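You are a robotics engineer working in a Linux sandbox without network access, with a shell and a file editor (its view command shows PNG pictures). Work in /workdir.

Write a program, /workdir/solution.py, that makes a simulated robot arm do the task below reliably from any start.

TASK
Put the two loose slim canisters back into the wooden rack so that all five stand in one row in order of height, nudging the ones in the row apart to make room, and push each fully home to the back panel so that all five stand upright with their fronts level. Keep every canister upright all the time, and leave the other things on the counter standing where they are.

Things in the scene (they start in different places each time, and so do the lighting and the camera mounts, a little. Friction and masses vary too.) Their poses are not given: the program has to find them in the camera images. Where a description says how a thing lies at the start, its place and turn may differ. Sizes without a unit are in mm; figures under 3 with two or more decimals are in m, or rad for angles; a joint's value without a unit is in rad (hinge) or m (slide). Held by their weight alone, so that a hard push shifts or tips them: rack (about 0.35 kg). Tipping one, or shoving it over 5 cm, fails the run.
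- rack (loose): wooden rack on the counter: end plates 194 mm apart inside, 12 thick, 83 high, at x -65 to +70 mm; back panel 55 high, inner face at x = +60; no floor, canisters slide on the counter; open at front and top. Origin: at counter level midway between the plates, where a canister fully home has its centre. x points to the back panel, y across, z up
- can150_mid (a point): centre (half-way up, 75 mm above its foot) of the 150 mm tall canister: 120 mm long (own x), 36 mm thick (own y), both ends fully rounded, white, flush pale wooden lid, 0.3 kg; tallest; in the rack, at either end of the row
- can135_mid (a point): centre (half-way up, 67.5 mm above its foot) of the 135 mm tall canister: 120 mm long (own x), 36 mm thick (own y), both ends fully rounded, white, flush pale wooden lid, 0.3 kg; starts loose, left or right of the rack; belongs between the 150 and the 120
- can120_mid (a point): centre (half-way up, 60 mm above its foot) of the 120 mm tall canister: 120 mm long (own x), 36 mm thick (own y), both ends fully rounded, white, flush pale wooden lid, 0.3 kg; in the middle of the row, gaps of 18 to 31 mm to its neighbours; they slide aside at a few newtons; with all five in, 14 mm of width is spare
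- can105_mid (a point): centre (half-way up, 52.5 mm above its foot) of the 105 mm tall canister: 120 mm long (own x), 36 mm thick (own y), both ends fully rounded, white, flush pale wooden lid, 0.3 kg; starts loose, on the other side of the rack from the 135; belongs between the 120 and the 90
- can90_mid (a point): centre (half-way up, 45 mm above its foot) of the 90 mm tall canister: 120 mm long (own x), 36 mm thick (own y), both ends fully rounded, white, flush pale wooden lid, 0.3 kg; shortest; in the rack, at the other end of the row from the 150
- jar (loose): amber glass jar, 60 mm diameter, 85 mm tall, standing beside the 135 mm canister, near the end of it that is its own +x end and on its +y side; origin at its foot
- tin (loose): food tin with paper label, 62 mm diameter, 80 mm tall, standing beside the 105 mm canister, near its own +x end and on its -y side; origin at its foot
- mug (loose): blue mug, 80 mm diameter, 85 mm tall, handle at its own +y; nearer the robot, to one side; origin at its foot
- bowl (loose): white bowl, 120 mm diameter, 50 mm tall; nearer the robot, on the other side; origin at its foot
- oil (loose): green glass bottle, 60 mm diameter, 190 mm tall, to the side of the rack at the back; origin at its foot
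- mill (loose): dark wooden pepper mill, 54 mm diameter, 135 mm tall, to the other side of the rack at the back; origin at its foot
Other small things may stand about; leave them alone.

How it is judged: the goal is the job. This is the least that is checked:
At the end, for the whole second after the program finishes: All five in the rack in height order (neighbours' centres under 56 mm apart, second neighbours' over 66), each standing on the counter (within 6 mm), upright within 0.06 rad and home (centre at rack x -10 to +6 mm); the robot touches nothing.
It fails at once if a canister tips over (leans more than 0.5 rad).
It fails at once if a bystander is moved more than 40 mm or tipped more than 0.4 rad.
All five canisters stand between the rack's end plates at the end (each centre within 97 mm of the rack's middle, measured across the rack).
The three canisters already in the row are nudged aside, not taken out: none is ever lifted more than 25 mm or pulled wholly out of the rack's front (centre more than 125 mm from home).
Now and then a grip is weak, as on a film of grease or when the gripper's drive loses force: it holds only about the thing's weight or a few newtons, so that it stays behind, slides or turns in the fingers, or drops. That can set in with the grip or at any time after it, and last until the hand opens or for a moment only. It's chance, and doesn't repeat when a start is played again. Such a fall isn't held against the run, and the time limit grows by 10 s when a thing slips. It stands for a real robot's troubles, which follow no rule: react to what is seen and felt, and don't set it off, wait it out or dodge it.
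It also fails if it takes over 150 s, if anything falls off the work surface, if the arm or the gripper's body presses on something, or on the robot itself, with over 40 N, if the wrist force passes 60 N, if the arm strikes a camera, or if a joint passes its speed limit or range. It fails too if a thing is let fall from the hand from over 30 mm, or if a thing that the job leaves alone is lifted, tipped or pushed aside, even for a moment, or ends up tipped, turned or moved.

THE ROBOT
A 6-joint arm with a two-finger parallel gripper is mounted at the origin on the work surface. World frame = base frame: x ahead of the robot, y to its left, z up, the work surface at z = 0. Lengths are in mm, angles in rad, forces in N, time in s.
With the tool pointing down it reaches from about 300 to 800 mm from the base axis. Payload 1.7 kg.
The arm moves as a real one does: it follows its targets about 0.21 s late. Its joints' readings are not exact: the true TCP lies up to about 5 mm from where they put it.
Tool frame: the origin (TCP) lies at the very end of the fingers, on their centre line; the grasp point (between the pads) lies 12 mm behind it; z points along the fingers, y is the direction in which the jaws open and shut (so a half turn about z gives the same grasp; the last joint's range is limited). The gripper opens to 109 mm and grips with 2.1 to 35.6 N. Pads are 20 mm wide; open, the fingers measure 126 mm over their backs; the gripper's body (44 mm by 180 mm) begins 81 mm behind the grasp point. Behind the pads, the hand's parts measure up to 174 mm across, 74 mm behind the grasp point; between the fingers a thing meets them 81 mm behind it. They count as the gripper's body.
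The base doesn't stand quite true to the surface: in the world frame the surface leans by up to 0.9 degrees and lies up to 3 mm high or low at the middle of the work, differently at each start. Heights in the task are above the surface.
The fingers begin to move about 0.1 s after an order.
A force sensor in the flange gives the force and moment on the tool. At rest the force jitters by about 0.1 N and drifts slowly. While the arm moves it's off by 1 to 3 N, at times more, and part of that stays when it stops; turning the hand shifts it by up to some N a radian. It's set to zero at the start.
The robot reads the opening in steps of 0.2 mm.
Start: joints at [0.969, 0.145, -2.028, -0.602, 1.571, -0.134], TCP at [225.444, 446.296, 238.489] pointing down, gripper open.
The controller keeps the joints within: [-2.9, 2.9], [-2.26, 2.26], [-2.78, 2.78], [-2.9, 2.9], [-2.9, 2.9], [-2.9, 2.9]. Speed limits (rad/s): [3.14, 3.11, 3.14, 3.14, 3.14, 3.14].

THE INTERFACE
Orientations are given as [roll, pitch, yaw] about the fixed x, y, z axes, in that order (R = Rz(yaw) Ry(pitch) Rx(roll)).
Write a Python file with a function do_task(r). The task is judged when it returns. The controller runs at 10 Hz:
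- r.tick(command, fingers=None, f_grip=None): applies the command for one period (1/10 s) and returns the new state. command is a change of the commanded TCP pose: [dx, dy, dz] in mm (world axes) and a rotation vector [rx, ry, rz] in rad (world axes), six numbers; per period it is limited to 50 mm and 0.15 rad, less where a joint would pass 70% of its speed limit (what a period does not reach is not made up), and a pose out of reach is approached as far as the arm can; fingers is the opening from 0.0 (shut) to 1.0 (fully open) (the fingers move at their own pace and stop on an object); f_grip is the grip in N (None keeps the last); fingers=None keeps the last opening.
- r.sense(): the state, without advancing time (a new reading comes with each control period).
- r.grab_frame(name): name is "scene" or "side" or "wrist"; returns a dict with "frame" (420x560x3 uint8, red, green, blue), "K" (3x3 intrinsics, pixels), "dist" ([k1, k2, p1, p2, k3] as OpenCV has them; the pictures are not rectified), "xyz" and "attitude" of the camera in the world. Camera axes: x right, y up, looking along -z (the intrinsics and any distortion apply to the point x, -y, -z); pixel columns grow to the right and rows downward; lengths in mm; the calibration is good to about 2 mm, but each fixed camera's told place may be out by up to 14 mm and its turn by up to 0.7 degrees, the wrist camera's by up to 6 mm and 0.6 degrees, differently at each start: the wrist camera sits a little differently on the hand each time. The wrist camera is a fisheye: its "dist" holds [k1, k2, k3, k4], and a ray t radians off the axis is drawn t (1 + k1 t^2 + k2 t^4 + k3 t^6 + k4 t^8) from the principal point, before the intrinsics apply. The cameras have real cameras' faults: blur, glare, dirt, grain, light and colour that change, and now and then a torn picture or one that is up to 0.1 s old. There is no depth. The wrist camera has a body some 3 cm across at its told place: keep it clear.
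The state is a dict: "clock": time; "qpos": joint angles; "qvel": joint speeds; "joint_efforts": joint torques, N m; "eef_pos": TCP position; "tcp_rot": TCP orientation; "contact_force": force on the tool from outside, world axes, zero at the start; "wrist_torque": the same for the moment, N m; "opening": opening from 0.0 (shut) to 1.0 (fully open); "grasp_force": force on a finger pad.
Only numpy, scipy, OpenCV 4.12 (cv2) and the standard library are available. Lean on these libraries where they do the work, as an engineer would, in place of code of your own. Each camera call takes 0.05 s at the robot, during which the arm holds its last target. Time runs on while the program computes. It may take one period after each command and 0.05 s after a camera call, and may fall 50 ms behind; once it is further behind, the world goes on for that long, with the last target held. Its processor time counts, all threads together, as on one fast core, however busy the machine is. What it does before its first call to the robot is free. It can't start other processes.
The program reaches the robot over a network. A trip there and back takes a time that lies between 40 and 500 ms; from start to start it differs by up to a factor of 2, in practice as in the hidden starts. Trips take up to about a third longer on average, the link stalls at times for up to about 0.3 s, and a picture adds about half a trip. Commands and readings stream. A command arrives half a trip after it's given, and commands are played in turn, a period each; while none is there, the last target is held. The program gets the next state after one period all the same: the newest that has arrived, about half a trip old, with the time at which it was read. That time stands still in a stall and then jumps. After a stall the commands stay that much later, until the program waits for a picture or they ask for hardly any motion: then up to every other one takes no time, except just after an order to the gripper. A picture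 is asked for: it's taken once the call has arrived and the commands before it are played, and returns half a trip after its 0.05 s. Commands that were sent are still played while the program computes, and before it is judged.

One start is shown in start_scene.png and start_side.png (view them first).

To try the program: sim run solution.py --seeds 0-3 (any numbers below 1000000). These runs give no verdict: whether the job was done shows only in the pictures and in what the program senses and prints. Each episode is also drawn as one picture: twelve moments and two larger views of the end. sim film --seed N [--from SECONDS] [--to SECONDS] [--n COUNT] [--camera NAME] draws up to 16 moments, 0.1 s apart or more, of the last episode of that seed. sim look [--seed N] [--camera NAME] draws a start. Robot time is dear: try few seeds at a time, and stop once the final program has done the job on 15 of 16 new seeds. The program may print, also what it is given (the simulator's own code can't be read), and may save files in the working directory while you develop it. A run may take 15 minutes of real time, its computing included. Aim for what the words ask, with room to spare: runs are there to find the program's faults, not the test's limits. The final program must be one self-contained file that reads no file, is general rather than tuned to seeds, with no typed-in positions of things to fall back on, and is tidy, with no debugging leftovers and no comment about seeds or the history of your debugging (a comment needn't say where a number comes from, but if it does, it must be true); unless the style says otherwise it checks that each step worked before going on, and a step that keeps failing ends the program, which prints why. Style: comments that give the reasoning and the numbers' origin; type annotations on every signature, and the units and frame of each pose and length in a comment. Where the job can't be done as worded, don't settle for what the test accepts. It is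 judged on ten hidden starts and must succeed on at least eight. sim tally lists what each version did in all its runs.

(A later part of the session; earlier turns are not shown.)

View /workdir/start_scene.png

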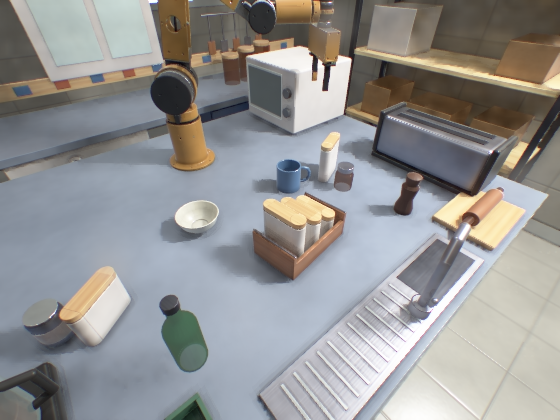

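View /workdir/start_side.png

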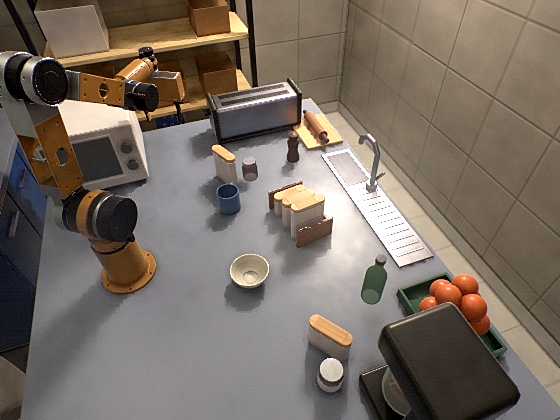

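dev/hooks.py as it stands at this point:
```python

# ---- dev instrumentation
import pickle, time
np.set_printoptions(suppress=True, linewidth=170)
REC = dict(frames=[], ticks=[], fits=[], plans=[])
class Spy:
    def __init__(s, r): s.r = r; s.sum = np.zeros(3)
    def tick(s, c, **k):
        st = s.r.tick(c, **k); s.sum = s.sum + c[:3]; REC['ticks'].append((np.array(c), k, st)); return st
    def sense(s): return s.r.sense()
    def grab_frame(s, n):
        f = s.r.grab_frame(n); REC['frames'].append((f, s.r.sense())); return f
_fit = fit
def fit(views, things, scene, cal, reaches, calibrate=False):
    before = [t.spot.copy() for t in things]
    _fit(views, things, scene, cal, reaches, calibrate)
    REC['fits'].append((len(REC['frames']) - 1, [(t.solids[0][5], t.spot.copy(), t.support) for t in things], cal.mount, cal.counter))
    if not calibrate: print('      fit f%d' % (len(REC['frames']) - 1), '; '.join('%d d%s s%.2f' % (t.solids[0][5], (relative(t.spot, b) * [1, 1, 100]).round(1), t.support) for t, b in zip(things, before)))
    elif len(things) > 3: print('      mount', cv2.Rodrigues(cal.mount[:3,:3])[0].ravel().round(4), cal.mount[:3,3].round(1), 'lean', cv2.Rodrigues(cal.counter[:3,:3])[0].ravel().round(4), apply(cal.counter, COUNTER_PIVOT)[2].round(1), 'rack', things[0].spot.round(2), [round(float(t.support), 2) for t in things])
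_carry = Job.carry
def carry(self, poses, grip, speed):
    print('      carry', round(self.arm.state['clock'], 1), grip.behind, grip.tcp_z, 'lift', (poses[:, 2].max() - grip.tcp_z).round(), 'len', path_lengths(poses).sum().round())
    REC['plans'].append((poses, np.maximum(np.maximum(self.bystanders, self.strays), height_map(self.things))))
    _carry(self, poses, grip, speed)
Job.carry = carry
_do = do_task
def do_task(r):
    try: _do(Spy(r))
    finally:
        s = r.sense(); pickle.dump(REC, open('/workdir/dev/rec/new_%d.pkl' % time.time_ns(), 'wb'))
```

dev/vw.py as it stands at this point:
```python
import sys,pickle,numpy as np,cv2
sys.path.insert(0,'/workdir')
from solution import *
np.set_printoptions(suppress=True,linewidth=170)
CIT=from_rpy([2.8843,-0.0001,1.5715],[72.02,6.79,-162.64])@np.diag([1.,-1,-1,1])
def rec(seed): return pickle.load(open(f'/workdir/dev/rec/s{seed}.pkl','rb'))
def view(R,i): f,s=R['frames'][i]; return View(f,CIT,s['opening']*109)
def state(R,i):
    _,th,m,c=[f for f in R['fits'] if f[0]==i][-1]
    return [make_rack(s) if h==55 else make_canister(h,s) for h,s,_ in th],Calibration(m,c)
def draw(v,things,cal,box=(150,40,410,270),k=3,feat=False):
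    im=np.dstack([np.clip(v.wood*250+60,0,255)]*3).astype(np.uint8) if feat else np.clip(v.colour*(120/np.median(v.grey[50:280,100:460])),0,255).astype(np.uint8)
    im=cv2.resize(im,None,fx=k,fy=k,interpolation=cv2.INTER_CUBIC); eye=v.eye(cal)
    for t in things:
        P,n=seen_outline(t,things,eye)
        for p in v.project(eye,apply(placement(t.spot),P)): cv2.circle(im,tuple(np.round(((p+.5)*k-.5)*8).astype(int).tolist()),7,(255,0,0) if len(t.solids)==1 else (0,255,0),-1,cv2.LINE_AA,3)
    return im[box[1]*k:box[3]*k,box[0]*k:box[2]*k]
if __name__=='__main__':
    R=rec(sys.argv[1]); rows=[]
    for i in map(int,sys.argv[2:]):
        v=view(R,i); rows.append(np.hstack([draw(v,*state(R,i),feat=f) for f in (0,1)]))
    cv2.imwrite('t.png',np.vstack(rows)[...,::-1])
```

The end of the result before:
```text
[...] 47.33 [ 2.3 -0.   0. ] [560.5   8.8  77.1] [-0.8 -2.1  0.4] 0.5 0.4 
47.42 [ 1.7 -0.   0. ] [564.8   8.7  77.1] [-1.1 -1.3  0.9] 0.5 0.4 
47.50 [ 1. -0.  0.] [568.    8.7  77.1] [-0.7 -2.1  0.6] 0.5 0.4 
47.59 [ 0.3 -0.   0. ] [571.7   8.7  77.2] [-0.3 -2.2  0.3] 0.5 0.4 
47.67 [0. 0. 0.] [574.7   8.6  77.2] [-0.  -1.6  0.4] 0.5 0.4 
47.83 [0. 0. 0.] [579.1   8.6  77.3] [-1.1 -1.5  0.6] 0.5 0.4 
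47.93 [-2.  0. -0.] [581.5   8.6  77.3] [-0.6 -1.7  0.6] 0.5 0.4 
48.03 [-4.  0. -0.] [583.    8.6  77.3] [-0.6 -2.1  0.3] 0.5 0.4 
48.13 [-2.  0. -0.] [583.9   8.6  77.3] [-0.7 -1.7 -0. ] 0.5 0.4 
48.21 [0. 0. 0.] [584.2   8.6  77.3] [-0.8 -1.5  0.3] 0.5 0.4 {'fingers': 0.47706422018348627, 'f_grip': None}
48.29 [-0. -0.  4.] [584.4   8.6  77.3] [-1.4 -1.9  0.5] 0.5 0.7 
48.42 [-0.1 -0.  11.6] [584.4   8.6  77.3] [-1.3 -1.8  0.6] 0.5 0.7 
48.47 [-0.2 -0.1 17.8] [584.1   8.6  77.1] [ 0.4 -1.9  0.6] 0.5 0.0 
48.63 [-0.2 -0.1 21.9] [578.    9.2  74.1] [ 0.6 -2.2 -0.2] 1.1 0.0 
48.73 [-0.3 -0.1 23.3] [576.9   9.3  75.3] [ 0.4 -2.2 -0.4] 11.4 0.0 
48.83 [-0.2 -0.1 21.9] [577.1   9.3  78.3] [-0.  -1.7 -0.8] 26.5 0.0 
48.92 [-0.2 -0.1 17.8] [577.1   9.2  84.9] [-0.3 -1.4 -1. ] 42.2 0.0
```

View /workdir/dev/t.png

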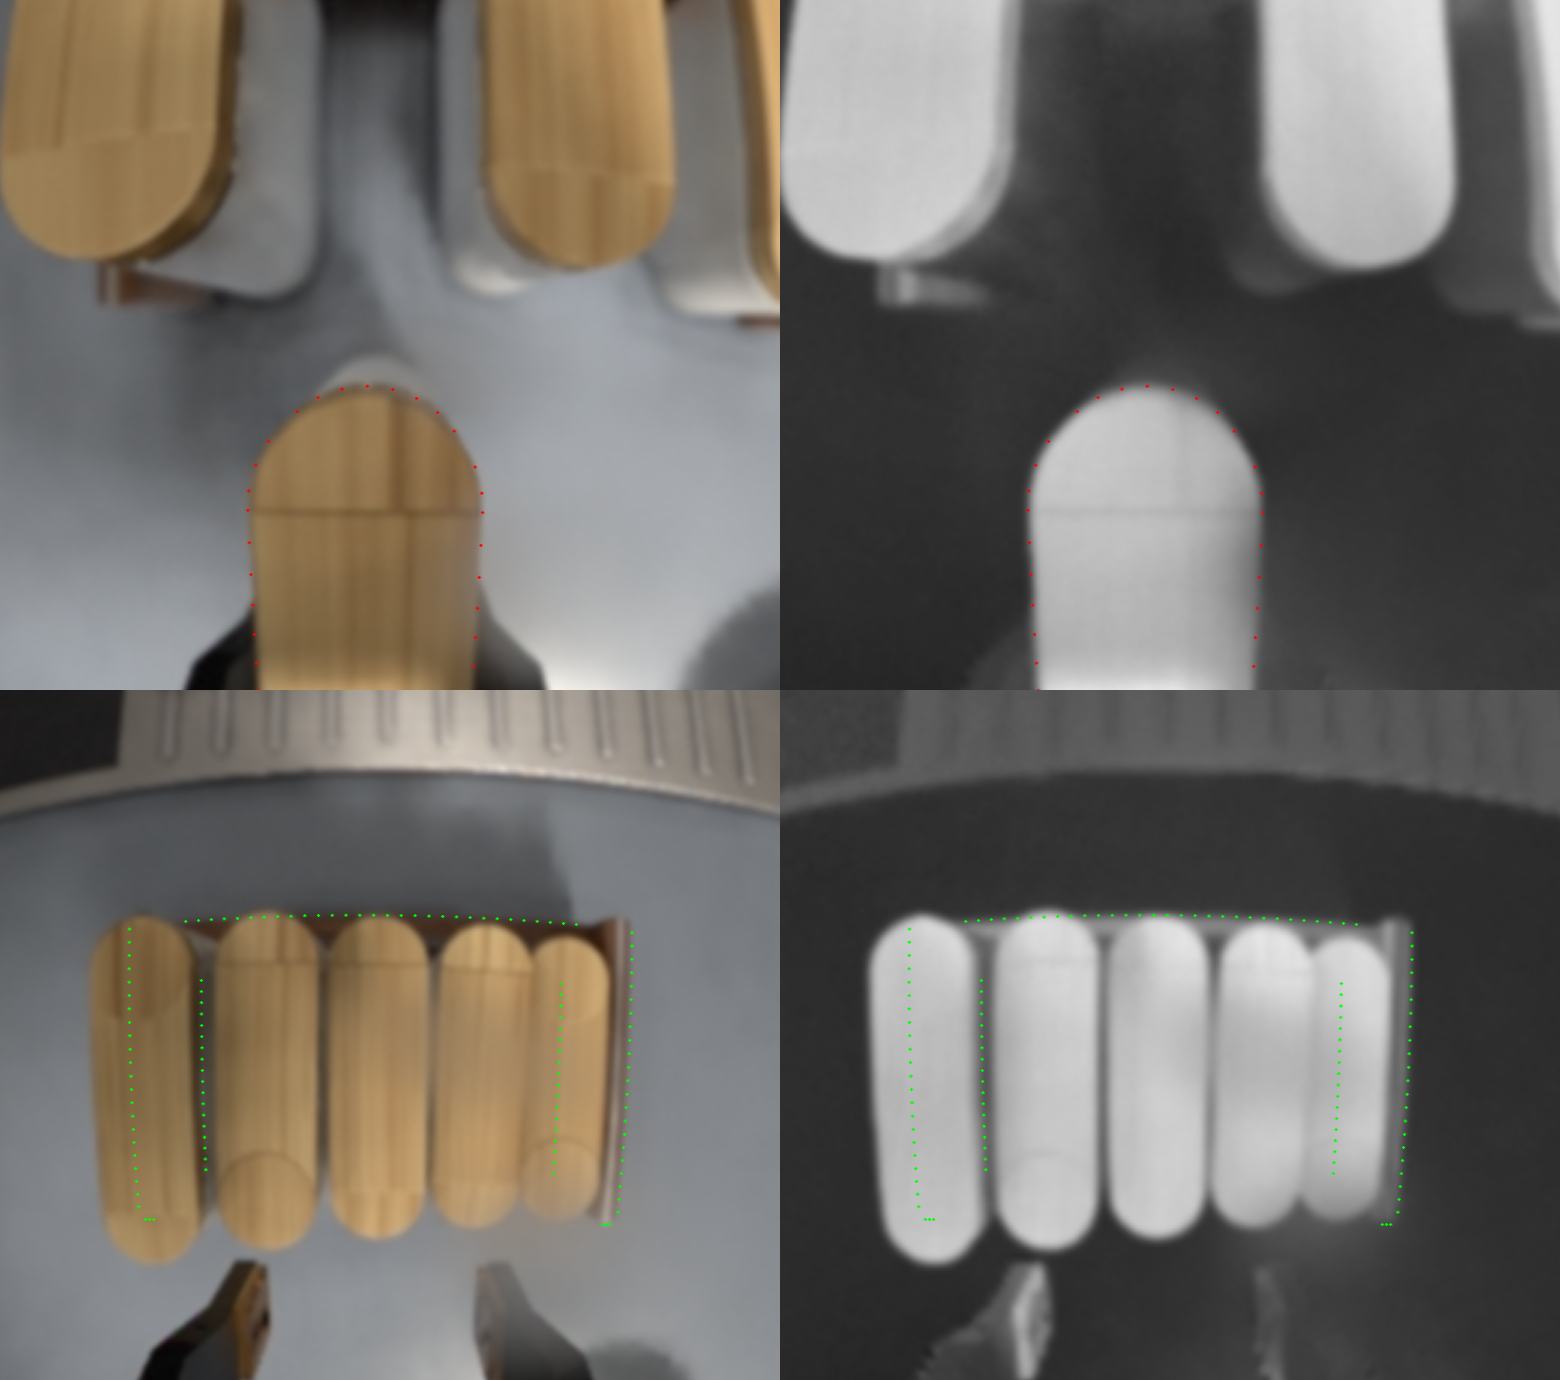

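```bash
cd /workdir/dev; cat > go.sh <<'E'
#!/bin/bash
# usage: go.sh seeds   (instrumented run; records are renamed after their seed)
cd /workdir; cat solution.py dev/hooks.py $EXTRA > dev/instrumented.py
sim run dev/instrumented.py --seeds $1 > dev/last.txt 2>&1; cat dev/last.txt >> dev/all.txt
awk '/^seed [0-9]+:/{s=$2; sub(":","",s)} /RECORD/{print "mv " $2 " /workdir/dev/rec/s" s ".pkl"}' dev/last.txt | bash
grep -v RECORD dev/last.txt
E
python3 - <<'E'
s=open('hooks.py').read()
s=s.replace("s = r.sense(); pickle.dump(REC, open('/workdir/dev/rec/new_%d.pkl' % time.time_ns(), 'wb'))","n = '/workdir/dev/rec/new_%d.pkl' % time.time_ns(); pickle.dump(REC, open(n, 'wb')); print('RECORD', n)")
open('hooks.py','w').write(s)
s=open('vw.py').read()
s=s.replace("""    _,th,m,c=[f for f in R['fits'] if f[0]==i][-1]
    return [make_rack(s) if h==55 else make_canister(h,s) for h,s,_ in th],Calibration(m,c)""","""    d={}
    for _,th,m,c in [f for f in R['fits'] if f[0]==i]: d.update({h:s for h,s,_ in th})
    return [make_rack(s) if h==55 else make_canister(h,s) for h,s in d.items()],Calibration(m,c)""")
open('vw.py','w').write(s)
E
time ./go.sh 3,11,16,21
```

```text
seed 3: ran (81.91 s, 1.92 s of it while the program computed)
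  peaks (forces smoothed over 0.04 s; joint_speed as a share of its limit): {'wrist_N': 12.14, 'joint_speed': 0.42}
  printed:
          mount [-0.0014  0.0051  0.0003] [-0.9 -0.9  1.5] lean [ 0.0027 -0.0038  0.    ] -0.5 rack [ 574.86 -113.89    0.04] [0.88, 0.95, 0.99, 0.97, 1.0, 1.0]
          fit f5 150 d[ 0.7  0.3 -0.5] s1.00; 120 d[1.1 0.4 0.4] s0.97; 90 d[0.4 0.5 0.7] s1.00
          fit f5 55 d[-0.6  0.7  0.2] s0.97
     13.3 s: slide the 150 aside
          fit f6 150 d[-0.3  0.3 -0.1] s1.00; 120 d[ 0.  -0.1 -0.6] s0.97; 90 d[-0.   0.1  0.1] s1.00
          fit f6 55 d[1.  1.1 0. ] s1.00
     20.5 s: slide the 120 and the 90 aside
          fit f7 150 d[0.1 0.  0.1] s0.98; 120 d[ 0.5 -0.2  0.1] s1.00; 90 d[ 0.6 -1.9  0.4] s1.00
          fit f7 55 d[-0. -0.  0.] s1.00
     29.9 s: put the 105 in
          fit f8 105 d[ 0.3  0.1 -0.2] s1.00
          carry 37.0 0 74.0 lift 62.0 len 458.0
          carry 40.1 0 74.0 lift 62.0 len 80.0
          fit f9 150 d[-0. -0. -0.] s1.00; 120 d[-0.1 -0.4  0. ] s1.00; 105 d[ 0.5 -1.4 -2.9] s0.91; 90 d[0.  0.2 0.2] s1.00
          fit f9 55 d[ 0.2  0.1 -0.1] s1.00
     51.9 s: put the 135 in
          fit f10 135 d[-0.4 -0.6  0.1] s1.00
          carry 59.2 30 74.0 lift 62.0 len 676.0
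          carry 64.0 30 74.0 lift 62.0 len 98.0
     72.2 s: the fingers did not shut
          fit f11 150 d[-0.1 -0.1  0. ] s1.00; 135 d[-13.   -0.4  -6.5] s0.31; 120 d[-0.1 -0.  -0.7] s0.95; 105 d[-0.1 -0.   0.1] s0.82; 90 d[-0.   0.  -0.2] s1.00
          fit f11 150 d[ 0.  -0.  -0.2] s1.00; 135 d[ 0.1 -1.7  4.6] s0.60; 120 d[-0.3 -0.2 -0.7] s1.00; 105 d[-0.1  0.1  0.1] s0.77; 90 d[-0.   0.1  0. ] s1.00
          fit f11 55 d[ 0.  -0.   0.1] s1.00
     75.9 s: put the 135 in
     75.9 s: there is no room to pick up the 135 mm canister and set it in its gap
          fit f12 150 d[0. 0. 0.] s1.00; 120 d[ 0.  0. -0.] s1.00; 105 d[ 0. -0.  0.] s0.77; 90 d[-0.   0.   0.1] s1.00
          fit f12 55 d[-0.1 -0.  -0.1] s1.00
     77.5 s: put the 135 in
     77.5 s: there is no room to pick up the 135 mm canister and set it in its gap
          fit f13 150 d[0. 0. 0.] s1.00; 120 d[0. 0. 0.] s1.00; 105 d[ 0.  0. -0.] s0.82; 90 d[ 0.  -0.  -0.2] s1.00
          fit f13 55 d[ 0.1 -0.   0.2] s1.00
     79.0 s: put the 135 in
     79.0 s: there is no room to pick up the 135 mm canister and set it in its gap
          fit f14 150 d[-0. -0.  0.] s1.00; 120 d[-0.  -0.  -0.1] s1.00; 105 d[-0.  0.  0.] s0.77; 90 d[-0.1  0.1  0.1] s1.00
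          fit f14 55 d[-0.1  0.  -0.1] s1.00
    Giving up: 'put the 135 in' did not work in 4 tries
seed 11: ran (83.78 s, 2.39 s of it while the program computed)
  peaks (forces smoothed over 0.04 s; joint_speed as a share of its limit): {'wrist_N': 8.98, 'joint_speed': 0.57}
  printed:
          mount [ 0.0016 -0.01   -0.006 ] [-0.4 -3.9 -4.2] lean [-0.0051 -0.0052 -0.    ] -1.7 rack [ 571.13 -110.58   -0.2 ] [0.8, 0.89, 0.81, 0.66, 0.98, 1.0]
          fit f5 150 d[ 0.9 -0.3  1.5] s0.98; 120 d[ 1.2 -0.  -0.6] s0.95; 90 d[-0.8  0.  -0.8] s0.60
          fit f5 55 d[-0.1 -0.3  0. ] s0.98
     12.9 s: slide the 150 aside
          fit f6 150 d[-0.6 -0.2  0.3] s0.98; 120 d[-0.7  0.1  0.2] s0.87; 90 d[-0.5  0.3  0.9] s0.57
          fit f6 55 d[ 0.3 -0.4 -0.2] s0.96
     19.7 s: slide the 120 and the 90 aside
          fit f7 150 d[ 0.1 -0.  -0.1] s0.98; 120 d[ 2.1  0.1 -0.3] s0.95; 90 d[-1.3  0.7  0.7] s0.85
          fit f7 55 d[-0.   0.1  0. ] s0.96
     28.8 s: put the 135 in
          fit f8 135 d[-1.8 -0.2 -0.1] s1.00
          carry 36.1 0 74.0 lift 8.0 len 510.0
          fit f9 143 d[-0.6  1.5 -2.6] s0.80
          carry 40.7 0 74.0 lift 8.0 len 64.0
          fit f10 150 d[-0.2  0.2  0.2] s1.00; 135 d[0.8 0.5 1.2] s0.92; 120 d[-0.3 -0.2 -0.3] s0.90; 90 d[-0.2  0.3  0.1] s0.63
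          fit f10 55 d[ 0. -0.  0.] s0.96
     51.0 s: put the 105 in
          fit f11 105 d[ 1.2  1.  -0.4] s1.00
          carry 58.5 0 74.0 lift 62.0 len 551.0
          carry 62.3 0 74.0 lift 62.0 len 91.0
          fit f12 150 d[-0.1  0.  -0.1] s1.00; 135 d[-0.   0.  -0.1] s0.93; 120 d[-0.2  0.2  0.5] s0.78; 105 d[ 0.1 -1.3 -2.9] s0.74; 90 d[-0.3 -2.3 -1.3] s0.76
          fit f12 55 d[-0.1  0.1  0.1] s0.98
     73.6 s: push the 90 home
          fit f13 150 d[-0.  0.  0.] s1.00; 135 d[-0. -0.  0.] s0.92; 120 d[ 0.  -0.  -0.1] s0.78; 105 d[-0. -0. -0.] s0.55; 90 d[ -2.4  -4.  -11.1] s0.48
          fit f13 150 d[-0.1  0.2  0.1] s1.00; 135 d[ 0. -0.  0.] s0.92; 120 d[ 0. -0. -0.] s0.77; 105 d[ 1.7 -3.1  0.1] s0.10; 90 d[ 0.   0.1 -0.2] s0.40
          fit f13 150 d[0.1 0.1 0.2] s1.00; 135 d[ 0. -0.  0.] s0.92; 120 d[ 0. -0.  0.] s0.77; 105 d[-0.   0.3  0.1] s0.05; 90 d[-1.7 -1.1 -1. ] s0.15
          fit f14 150 d[-0.  0.  0.] s0.98; 135 d[-0.   0.1  0.2] s0.90; 120 d[-0.1  0.1 -0. ] s0.75; 105 d[ 0.1 -0.1 -0.3] s0.53; 90 d[ -2.3  -3.8 -10.7] s0.50
          fit f14 150 d[-0.1  0.2  0. ] s1.00; 135 d[-0. -0. -0.] s0.90; 120 d[ 0. -0.  0.] s0.75; 105 d[ 1.6 -3.1  0. ] s0.10; 90 d[-0.   0.1 -0.3] s0.42
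          fit f14 150 d[0.1 0.1 0.2] s1.00; 135 d[ 0. -0. -0.] s0.90; 120 d[ 0. -0. -0.] s0.75; 105 d[-0.   0.2  0. ] s0.05; 90 d[-1.6 -1.3 -1.2] s0.15
          fit f15 150 d[-0.   0.   0.1] s1.00; 135 d[-0.   0.1  0.2] s0.85; 120 d[-0.   0.1 -0.1] s0.75; 105 d[ 0.5 -0.  -0.4] s0.53; 90 d[ -2.3  -3.9 -10.7] s0.48
          fit f15 150 d[-0.1  0.2 -0. ] s1.00; 135 d[ 0.  0. -0.] s0.85; 120 d[-0.  0.  0.] s0.75; 105 d[-0.  -3.   1.1] s0.10; 90 d[-0.   0.1 -0.4] s0.42
          fit f15 150 d[ 0. -0.  0.] s1.00; 135 d[-0. -0.  0.] s0.85; 120 d[-0. -0. -0.] s0.75; 105 d[ 0.  -0.8 -0.1] s0.05; 90 d[-1.6 -1.2 -1.1] s0.15
    Giving up: cannot make out the canisters of [150, 135, 120, 105, 90] mm
seed 16: ran (124.81 s, 1.56 s of it while the program computed)
  peaks (forces smoothed over 0.04 s; joint_speed as a share of its limit): {'wrist_N': 9.64, 'joint_speed': 0.31}
  printed:
          mount [ 0.0051 -0.0036 -0.006 ] [ 1.3 -3.2  1.4] lean [-0.0053 -0.0029  0.    ] 3.2 rack [578.25 -78.6   -0.06] [0.85, 0.92, 0.85, 0.82, 1.0, 1.0]
          fit f5 150 d[ 0.1 -0.1  0.9] s0.98; 120 d[-0.1 -0.2 -0.5] s0.90; 90 d[-0.6  0.3 -0.6] s0.88
          fit f5 55 d[-1.1 -0.   0.4] s0.99
     14.8 s: slide the 150 aside
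          fit f6 150 d[ 0.  -4.1  0.9] s0.97; 120 d[0.2 0.3 0.8] s0.88; 90 d[ 0.6 -0.3  0.2] s0.92
          fit f6 55 d[ 0.9 -1.  -0.1] s1.00
     22.7 s: slide the 150 aside
          fit f7 150 d[-0.4 -2.5  0.9] s0.98; 120 d[-0.2 -0.3 -0.7] s0.90; 90 d[-0.4  0.1 -0.2] s0.93
          fit f7 55 d[ 0.  -0.  -0.1] s1.00
     30.0 s: slide the 120 and the 90 aside
          fit f8 150 d[ 0.1  0.  -0. ] s0.98; 120 d[1.7 0.1 0.4] s0.92; 90 d[2.2 0.3 0.1] s0.92
          fit f8 55 d[ 0.2 -0.2  0. ] s1.00
     39.7 s: slide the 120 and the 90 aside
     45.2 s: the hand ran into something
          fit f9 150 d[-0.2  0.   0.1] s0.97; 120 d[-0.3  1.1  0.7] s0.76; 90 d[-0.1 -0.2 -0.7] s0.81
          fit f9 55 d[ 0.2  0.1 -0.1] s1.00
     50.1 s: slide the 120 and the 90 aside
          fit f10 150 d[ 0.2 -0.1 -0.1] s0.98; 120 d[ 1.2  0.3 -0. ] s0.90; 90 d[0.  0.2 0.2] s0.93
          fit f10 55 d[-0.   0.1  0. ] s1.00
     59.0 s: slide the 120 and the 90 aside
          fit f11 150 d[0.  0.  0.1] s0.98; 120 d[1.2 0.1 0.2] s0.90; 90 d[0.1 0.1 0.2] s0.92
          fit f11 55 d[ 0. -0.  0.] s1.00
     68.8 s: put the 105 in
          fit f12 105 d[ 0.   1.6 -0.2] s1.00
          carry 76.3 0 74.0 lift 102.0 len 431.0
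          carry 79.3 0 74.0 lift 97.0 len 75.0
          fit f13 150 d[-0.2  0.   0. ] s0.98; 120 d[-0.2  0.4  0. ] s0.80; 105 d[ 0.8  0.  -2.6] s0.69; 90 d[-0.1 -0.4 -1.1] s0.82
          fit f13 55 d[0.1 0.1 0. ] s1.00
     92.8 s: put the 135 in
          fit f14 135 d[-0.9  0.  -0.5] s1.00
          carry 100.8 0 74.0 lift 8.0 len 475.0
          fit f15 143 d[-0.6 -0.1  1.1] s0.80
          carry 105.5 0 74.0 lift 8.0 len 64.0
          fit f16 150 d[-0.2  0.2 -0.1] s1.00; 135 d[ 0.9 -0.5 -2.8] s0.93; 120 d[-0.4 -0.5  0.2] s0.76; 105 d[-0.7  0.4  0.8] s0.71; 90 d[-0.6 -0.3  1.1] s0.82
          fit f16 55 d[-0.2 -0.   0.2] s1.00
    116.7 s: push the 90 home
          fit f17 150 d[ 0.  -0.1  0. ] s1.00; 135 d[ 0.1 -0.  -0.5] s0.98; 120 d[0.1 0.1 0.2] s0.81; 105 d[ 0.3 -0.2 -0.6] s0.77; 90 d[ 0.   0.4 -1.9] s0.82
          fit f17 55 d[0.2 0.1 0. ] s1.00
    123.2 s: finished; rack x, y in mm: 150: -1.3, 76.2, 135: 1.1, 37.4, 120: 0.2, -0.1, 105: 0.3, -39.1, 90: -0.2, -78.7
seed 21: ran (141.13 s, 1.59 s of it while the program computed)
  peaks (forces smoothed over 0.04 s; joint_speed as a share of its limit): {'wrist_N': 11.05, 'joint_speed': 0.25}
  printed:
          mount [ 0.0044 -0.0032 -0.0011] [0.2 2.2 1.1] lean [-0.0078  0.0096  0.    ] 4.3 rack [627.56  96.94  -0.18] [0.89, 1.0, 0.99, 0.95, 1.0, 0.97]
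          fit f5 150 d[-0.2  0.2  0.6] s0.96; 120 d[ 0.3 -0.3 -0.1] s0.93; 90 d[-0.9  0.2  0.6] s0.95
          fit f5 55 d[-1.   0.2 -0. ] s1.00
     15.2 s: slide the 150 aside
          fit f6 150 d[0.1 4.  0.1] s0.98; 120 d[ 0.1  0.1 -0.1] s0.93; 90 d[-0.1 -0.1 -0.5] s0.95
          fit f6 55 d[1.1 0.9 0.1] s1.00
     22.8 s: slide the 150 aside
          fit f7 150 d[-0.2  1.3  0.2] s0.98; 120 d[ 0.  -0.1  0.2] s0.93; 90 d[0.1 0.1 0.1] s0.95
          fit f7 55 d[ 0.1 -0.1 -0.1] s1.00
     30.3 s: slide the 120 and the 90 aside
          fit f8 150 d[-0.   0.  -0.1] s0.98; 120 d[ 0.6 -0.   0.2] s0.95; 90 d[ 0.6 -0.6  0.4] s0.95
          fit f8 55 d[-0.2 -0.1 -0. ] s1.00
     40.2 s: put the 135 in
          fit f9 135 d[-0.5 -0.6  0.3] s1.00
          carry 47.6 0 74.0 lift 102.0 len 482.0
          fit f10 143 d[-1.4 -0.6  1.9] s0.85
          carry 52.3 0 74.0 lift 8.0 len 64.0
          fit f11 150 d[-0.  -0.3 -0. ] s0.98; 135 d[1.  1.2 3.5] s0.92; 120 d[-0.1  0.7  0.4] s0.90; 90 d[-0.1 -0.1  0. ] s0.95
          fit f11 55 d[ 1.1 -0.1  0.4] s1.00
     63.4 s: put the 105 in
          fit f12 105 d[ 0.6 -1.4 -0.3] s1.00
          carry 72.0 0 74.0 lift 62.0 len 773.0
          carry 77.3 0 74.0 lift 62.0 len 97.0
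          fit f13 150 d[ 0.1 -0.   0.1] s0.98; 135 d[0.1 0.1 0.2] s0.91; 120 d[-0.4 -0.5 -0.5] s0.83; 105 d[1.1 1.  3.7] s0.73; 90 d[-0.   0.2  0.3] s1.00
          fit f13 55 d[ 1.1  0.2 -0.4] s1.00
     89.2 s: push the 90 home
          fit f14 150 d[0.  0.  0.1] s1.00; 135 d[ 0.  -0.1 -0.1] s0.91; 120 d[-0.   0.1 -0.1] s0.84; 105 d[ 0.1  0.1 -0. ] s0.77; 90 d[1.1 0.4 1.1] s0.86
          fit f14 55 d[ 0.6  0.1 -0.6] s1.00
     95.6 s: push the 120 home
          fit f15 150 d[ 0.  0. -0.] s0.98; 135 d[0.  0.1 0. ] s0.90; 120 d[0.8 0.2 1.5] s0.85; 105 d[-0.1  0.   0.7] s0.78; 90 d[-0.1 -0.  -0.1] s0.86
          fit f15 55 d[0.9 0.1 0.1] s1.00
    101.8 s: push the 150 home
          fit f16 150 d[0.7 0.3 1. ] s1.00; 135 d[ 0.5 -0.1 -0.1] s0.91; 120 d[ 0.2  0.1 -0.2] s0.88; 105 d[-0.1 -0.  -0.1] s0.77; 90 d[-0.1 -0.1 -0.1] s0.86
          fit f16 55 d[ 0.6 -0.1  0.3] s1.00
    108.1 s: push the 135 home
          fit f17 150 d[ 0.1  0.  -0. ] s0.98; 135 d[0.7 1.7 4.1] s0.91; 120 d[-0.1  0.   0.2] s0.85; 105 d[-0.1 -0.1 -0.1] s0.76; 90 d[-0.1  0.   0.2] s0.92
          fit f17 55 d[ 0.8 -0.   0.3] s1.00
    114.5 s: push the 105 home
          fit f18 150 d[-0.1  0.  -0. ] s0.98; 135 d[0.1 0.1 0.2] s0.91; 120 d[-0.1 -0.1 -0.2] s0.82; 105 d[0.5 1.7 4.8] s0.71; 90 d[0.  0.1 0.1] s0.95
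          fit f18 55 d[ 0.5  0.1 -0. ] s1.00
    120.7 s: push the 90 home
          fit f19 150 d[-0.   0.   0.2] s0.98; 135 d[ 0.  -0.1 -0.1] s0.91; 120 d[-0.1  0.1  0.1] s0.82; 105 d[-0.1  0.1  0.2] s0.78; 90 d[1.4 0.6 1.2] s0.81
          fit f19 55 d[ 0.7  0.1 -0.6] s1.00
    127.0 s: push the 120 home
          fit f20 150 d[ 0.1 -0.  -0.1] s0.98; 135 d[-0.  0. -0.] s0.90; 120 d[0.8 0.5 2. ] s0.85; 105 d[-0.   0.1  0.6] s0.77; 90 d[-0.1 -0.  -0.2] s0.81
          fit f20 55 d[1.  0.1 0.1] s1.00
    133.1 s: push the 150 home
          fit f21 150 d[0.8 0.4 1.1] s1.00; 135 d[ 0.2 -0.1 -0.1] s0.88; 120 d[ 0.2  0.1 -0.1] s0.87; 105 d[-0.1 -0.  -0.3] s0.77; 90 d[-0.4 -0.1  0.1] s0.86
          fit f21 55 d[ 0.7 -0.1  0.4] s1.00
    139.5 s: finished; rack x, y in mm: 150: -0.3, -77.6, 135: -2.6, -37.6, 120: -0.8, -0.0, 105: -2.6, 39.9, 90: -1.5, 77.8
seed 3 drawn, picture: /workdir/pics/film_20_3.png
seed 11 drawn, picture: /workdir/pics/film_20_11.png
seed 16 drawn, picture: /workdir/pics/film_20_16.png
seed 21 drawn, picture: /workdir/pics/film_20_21.png
4 run

real	4m1.551s
user	0m0.105s
sys	0m0.026s
```

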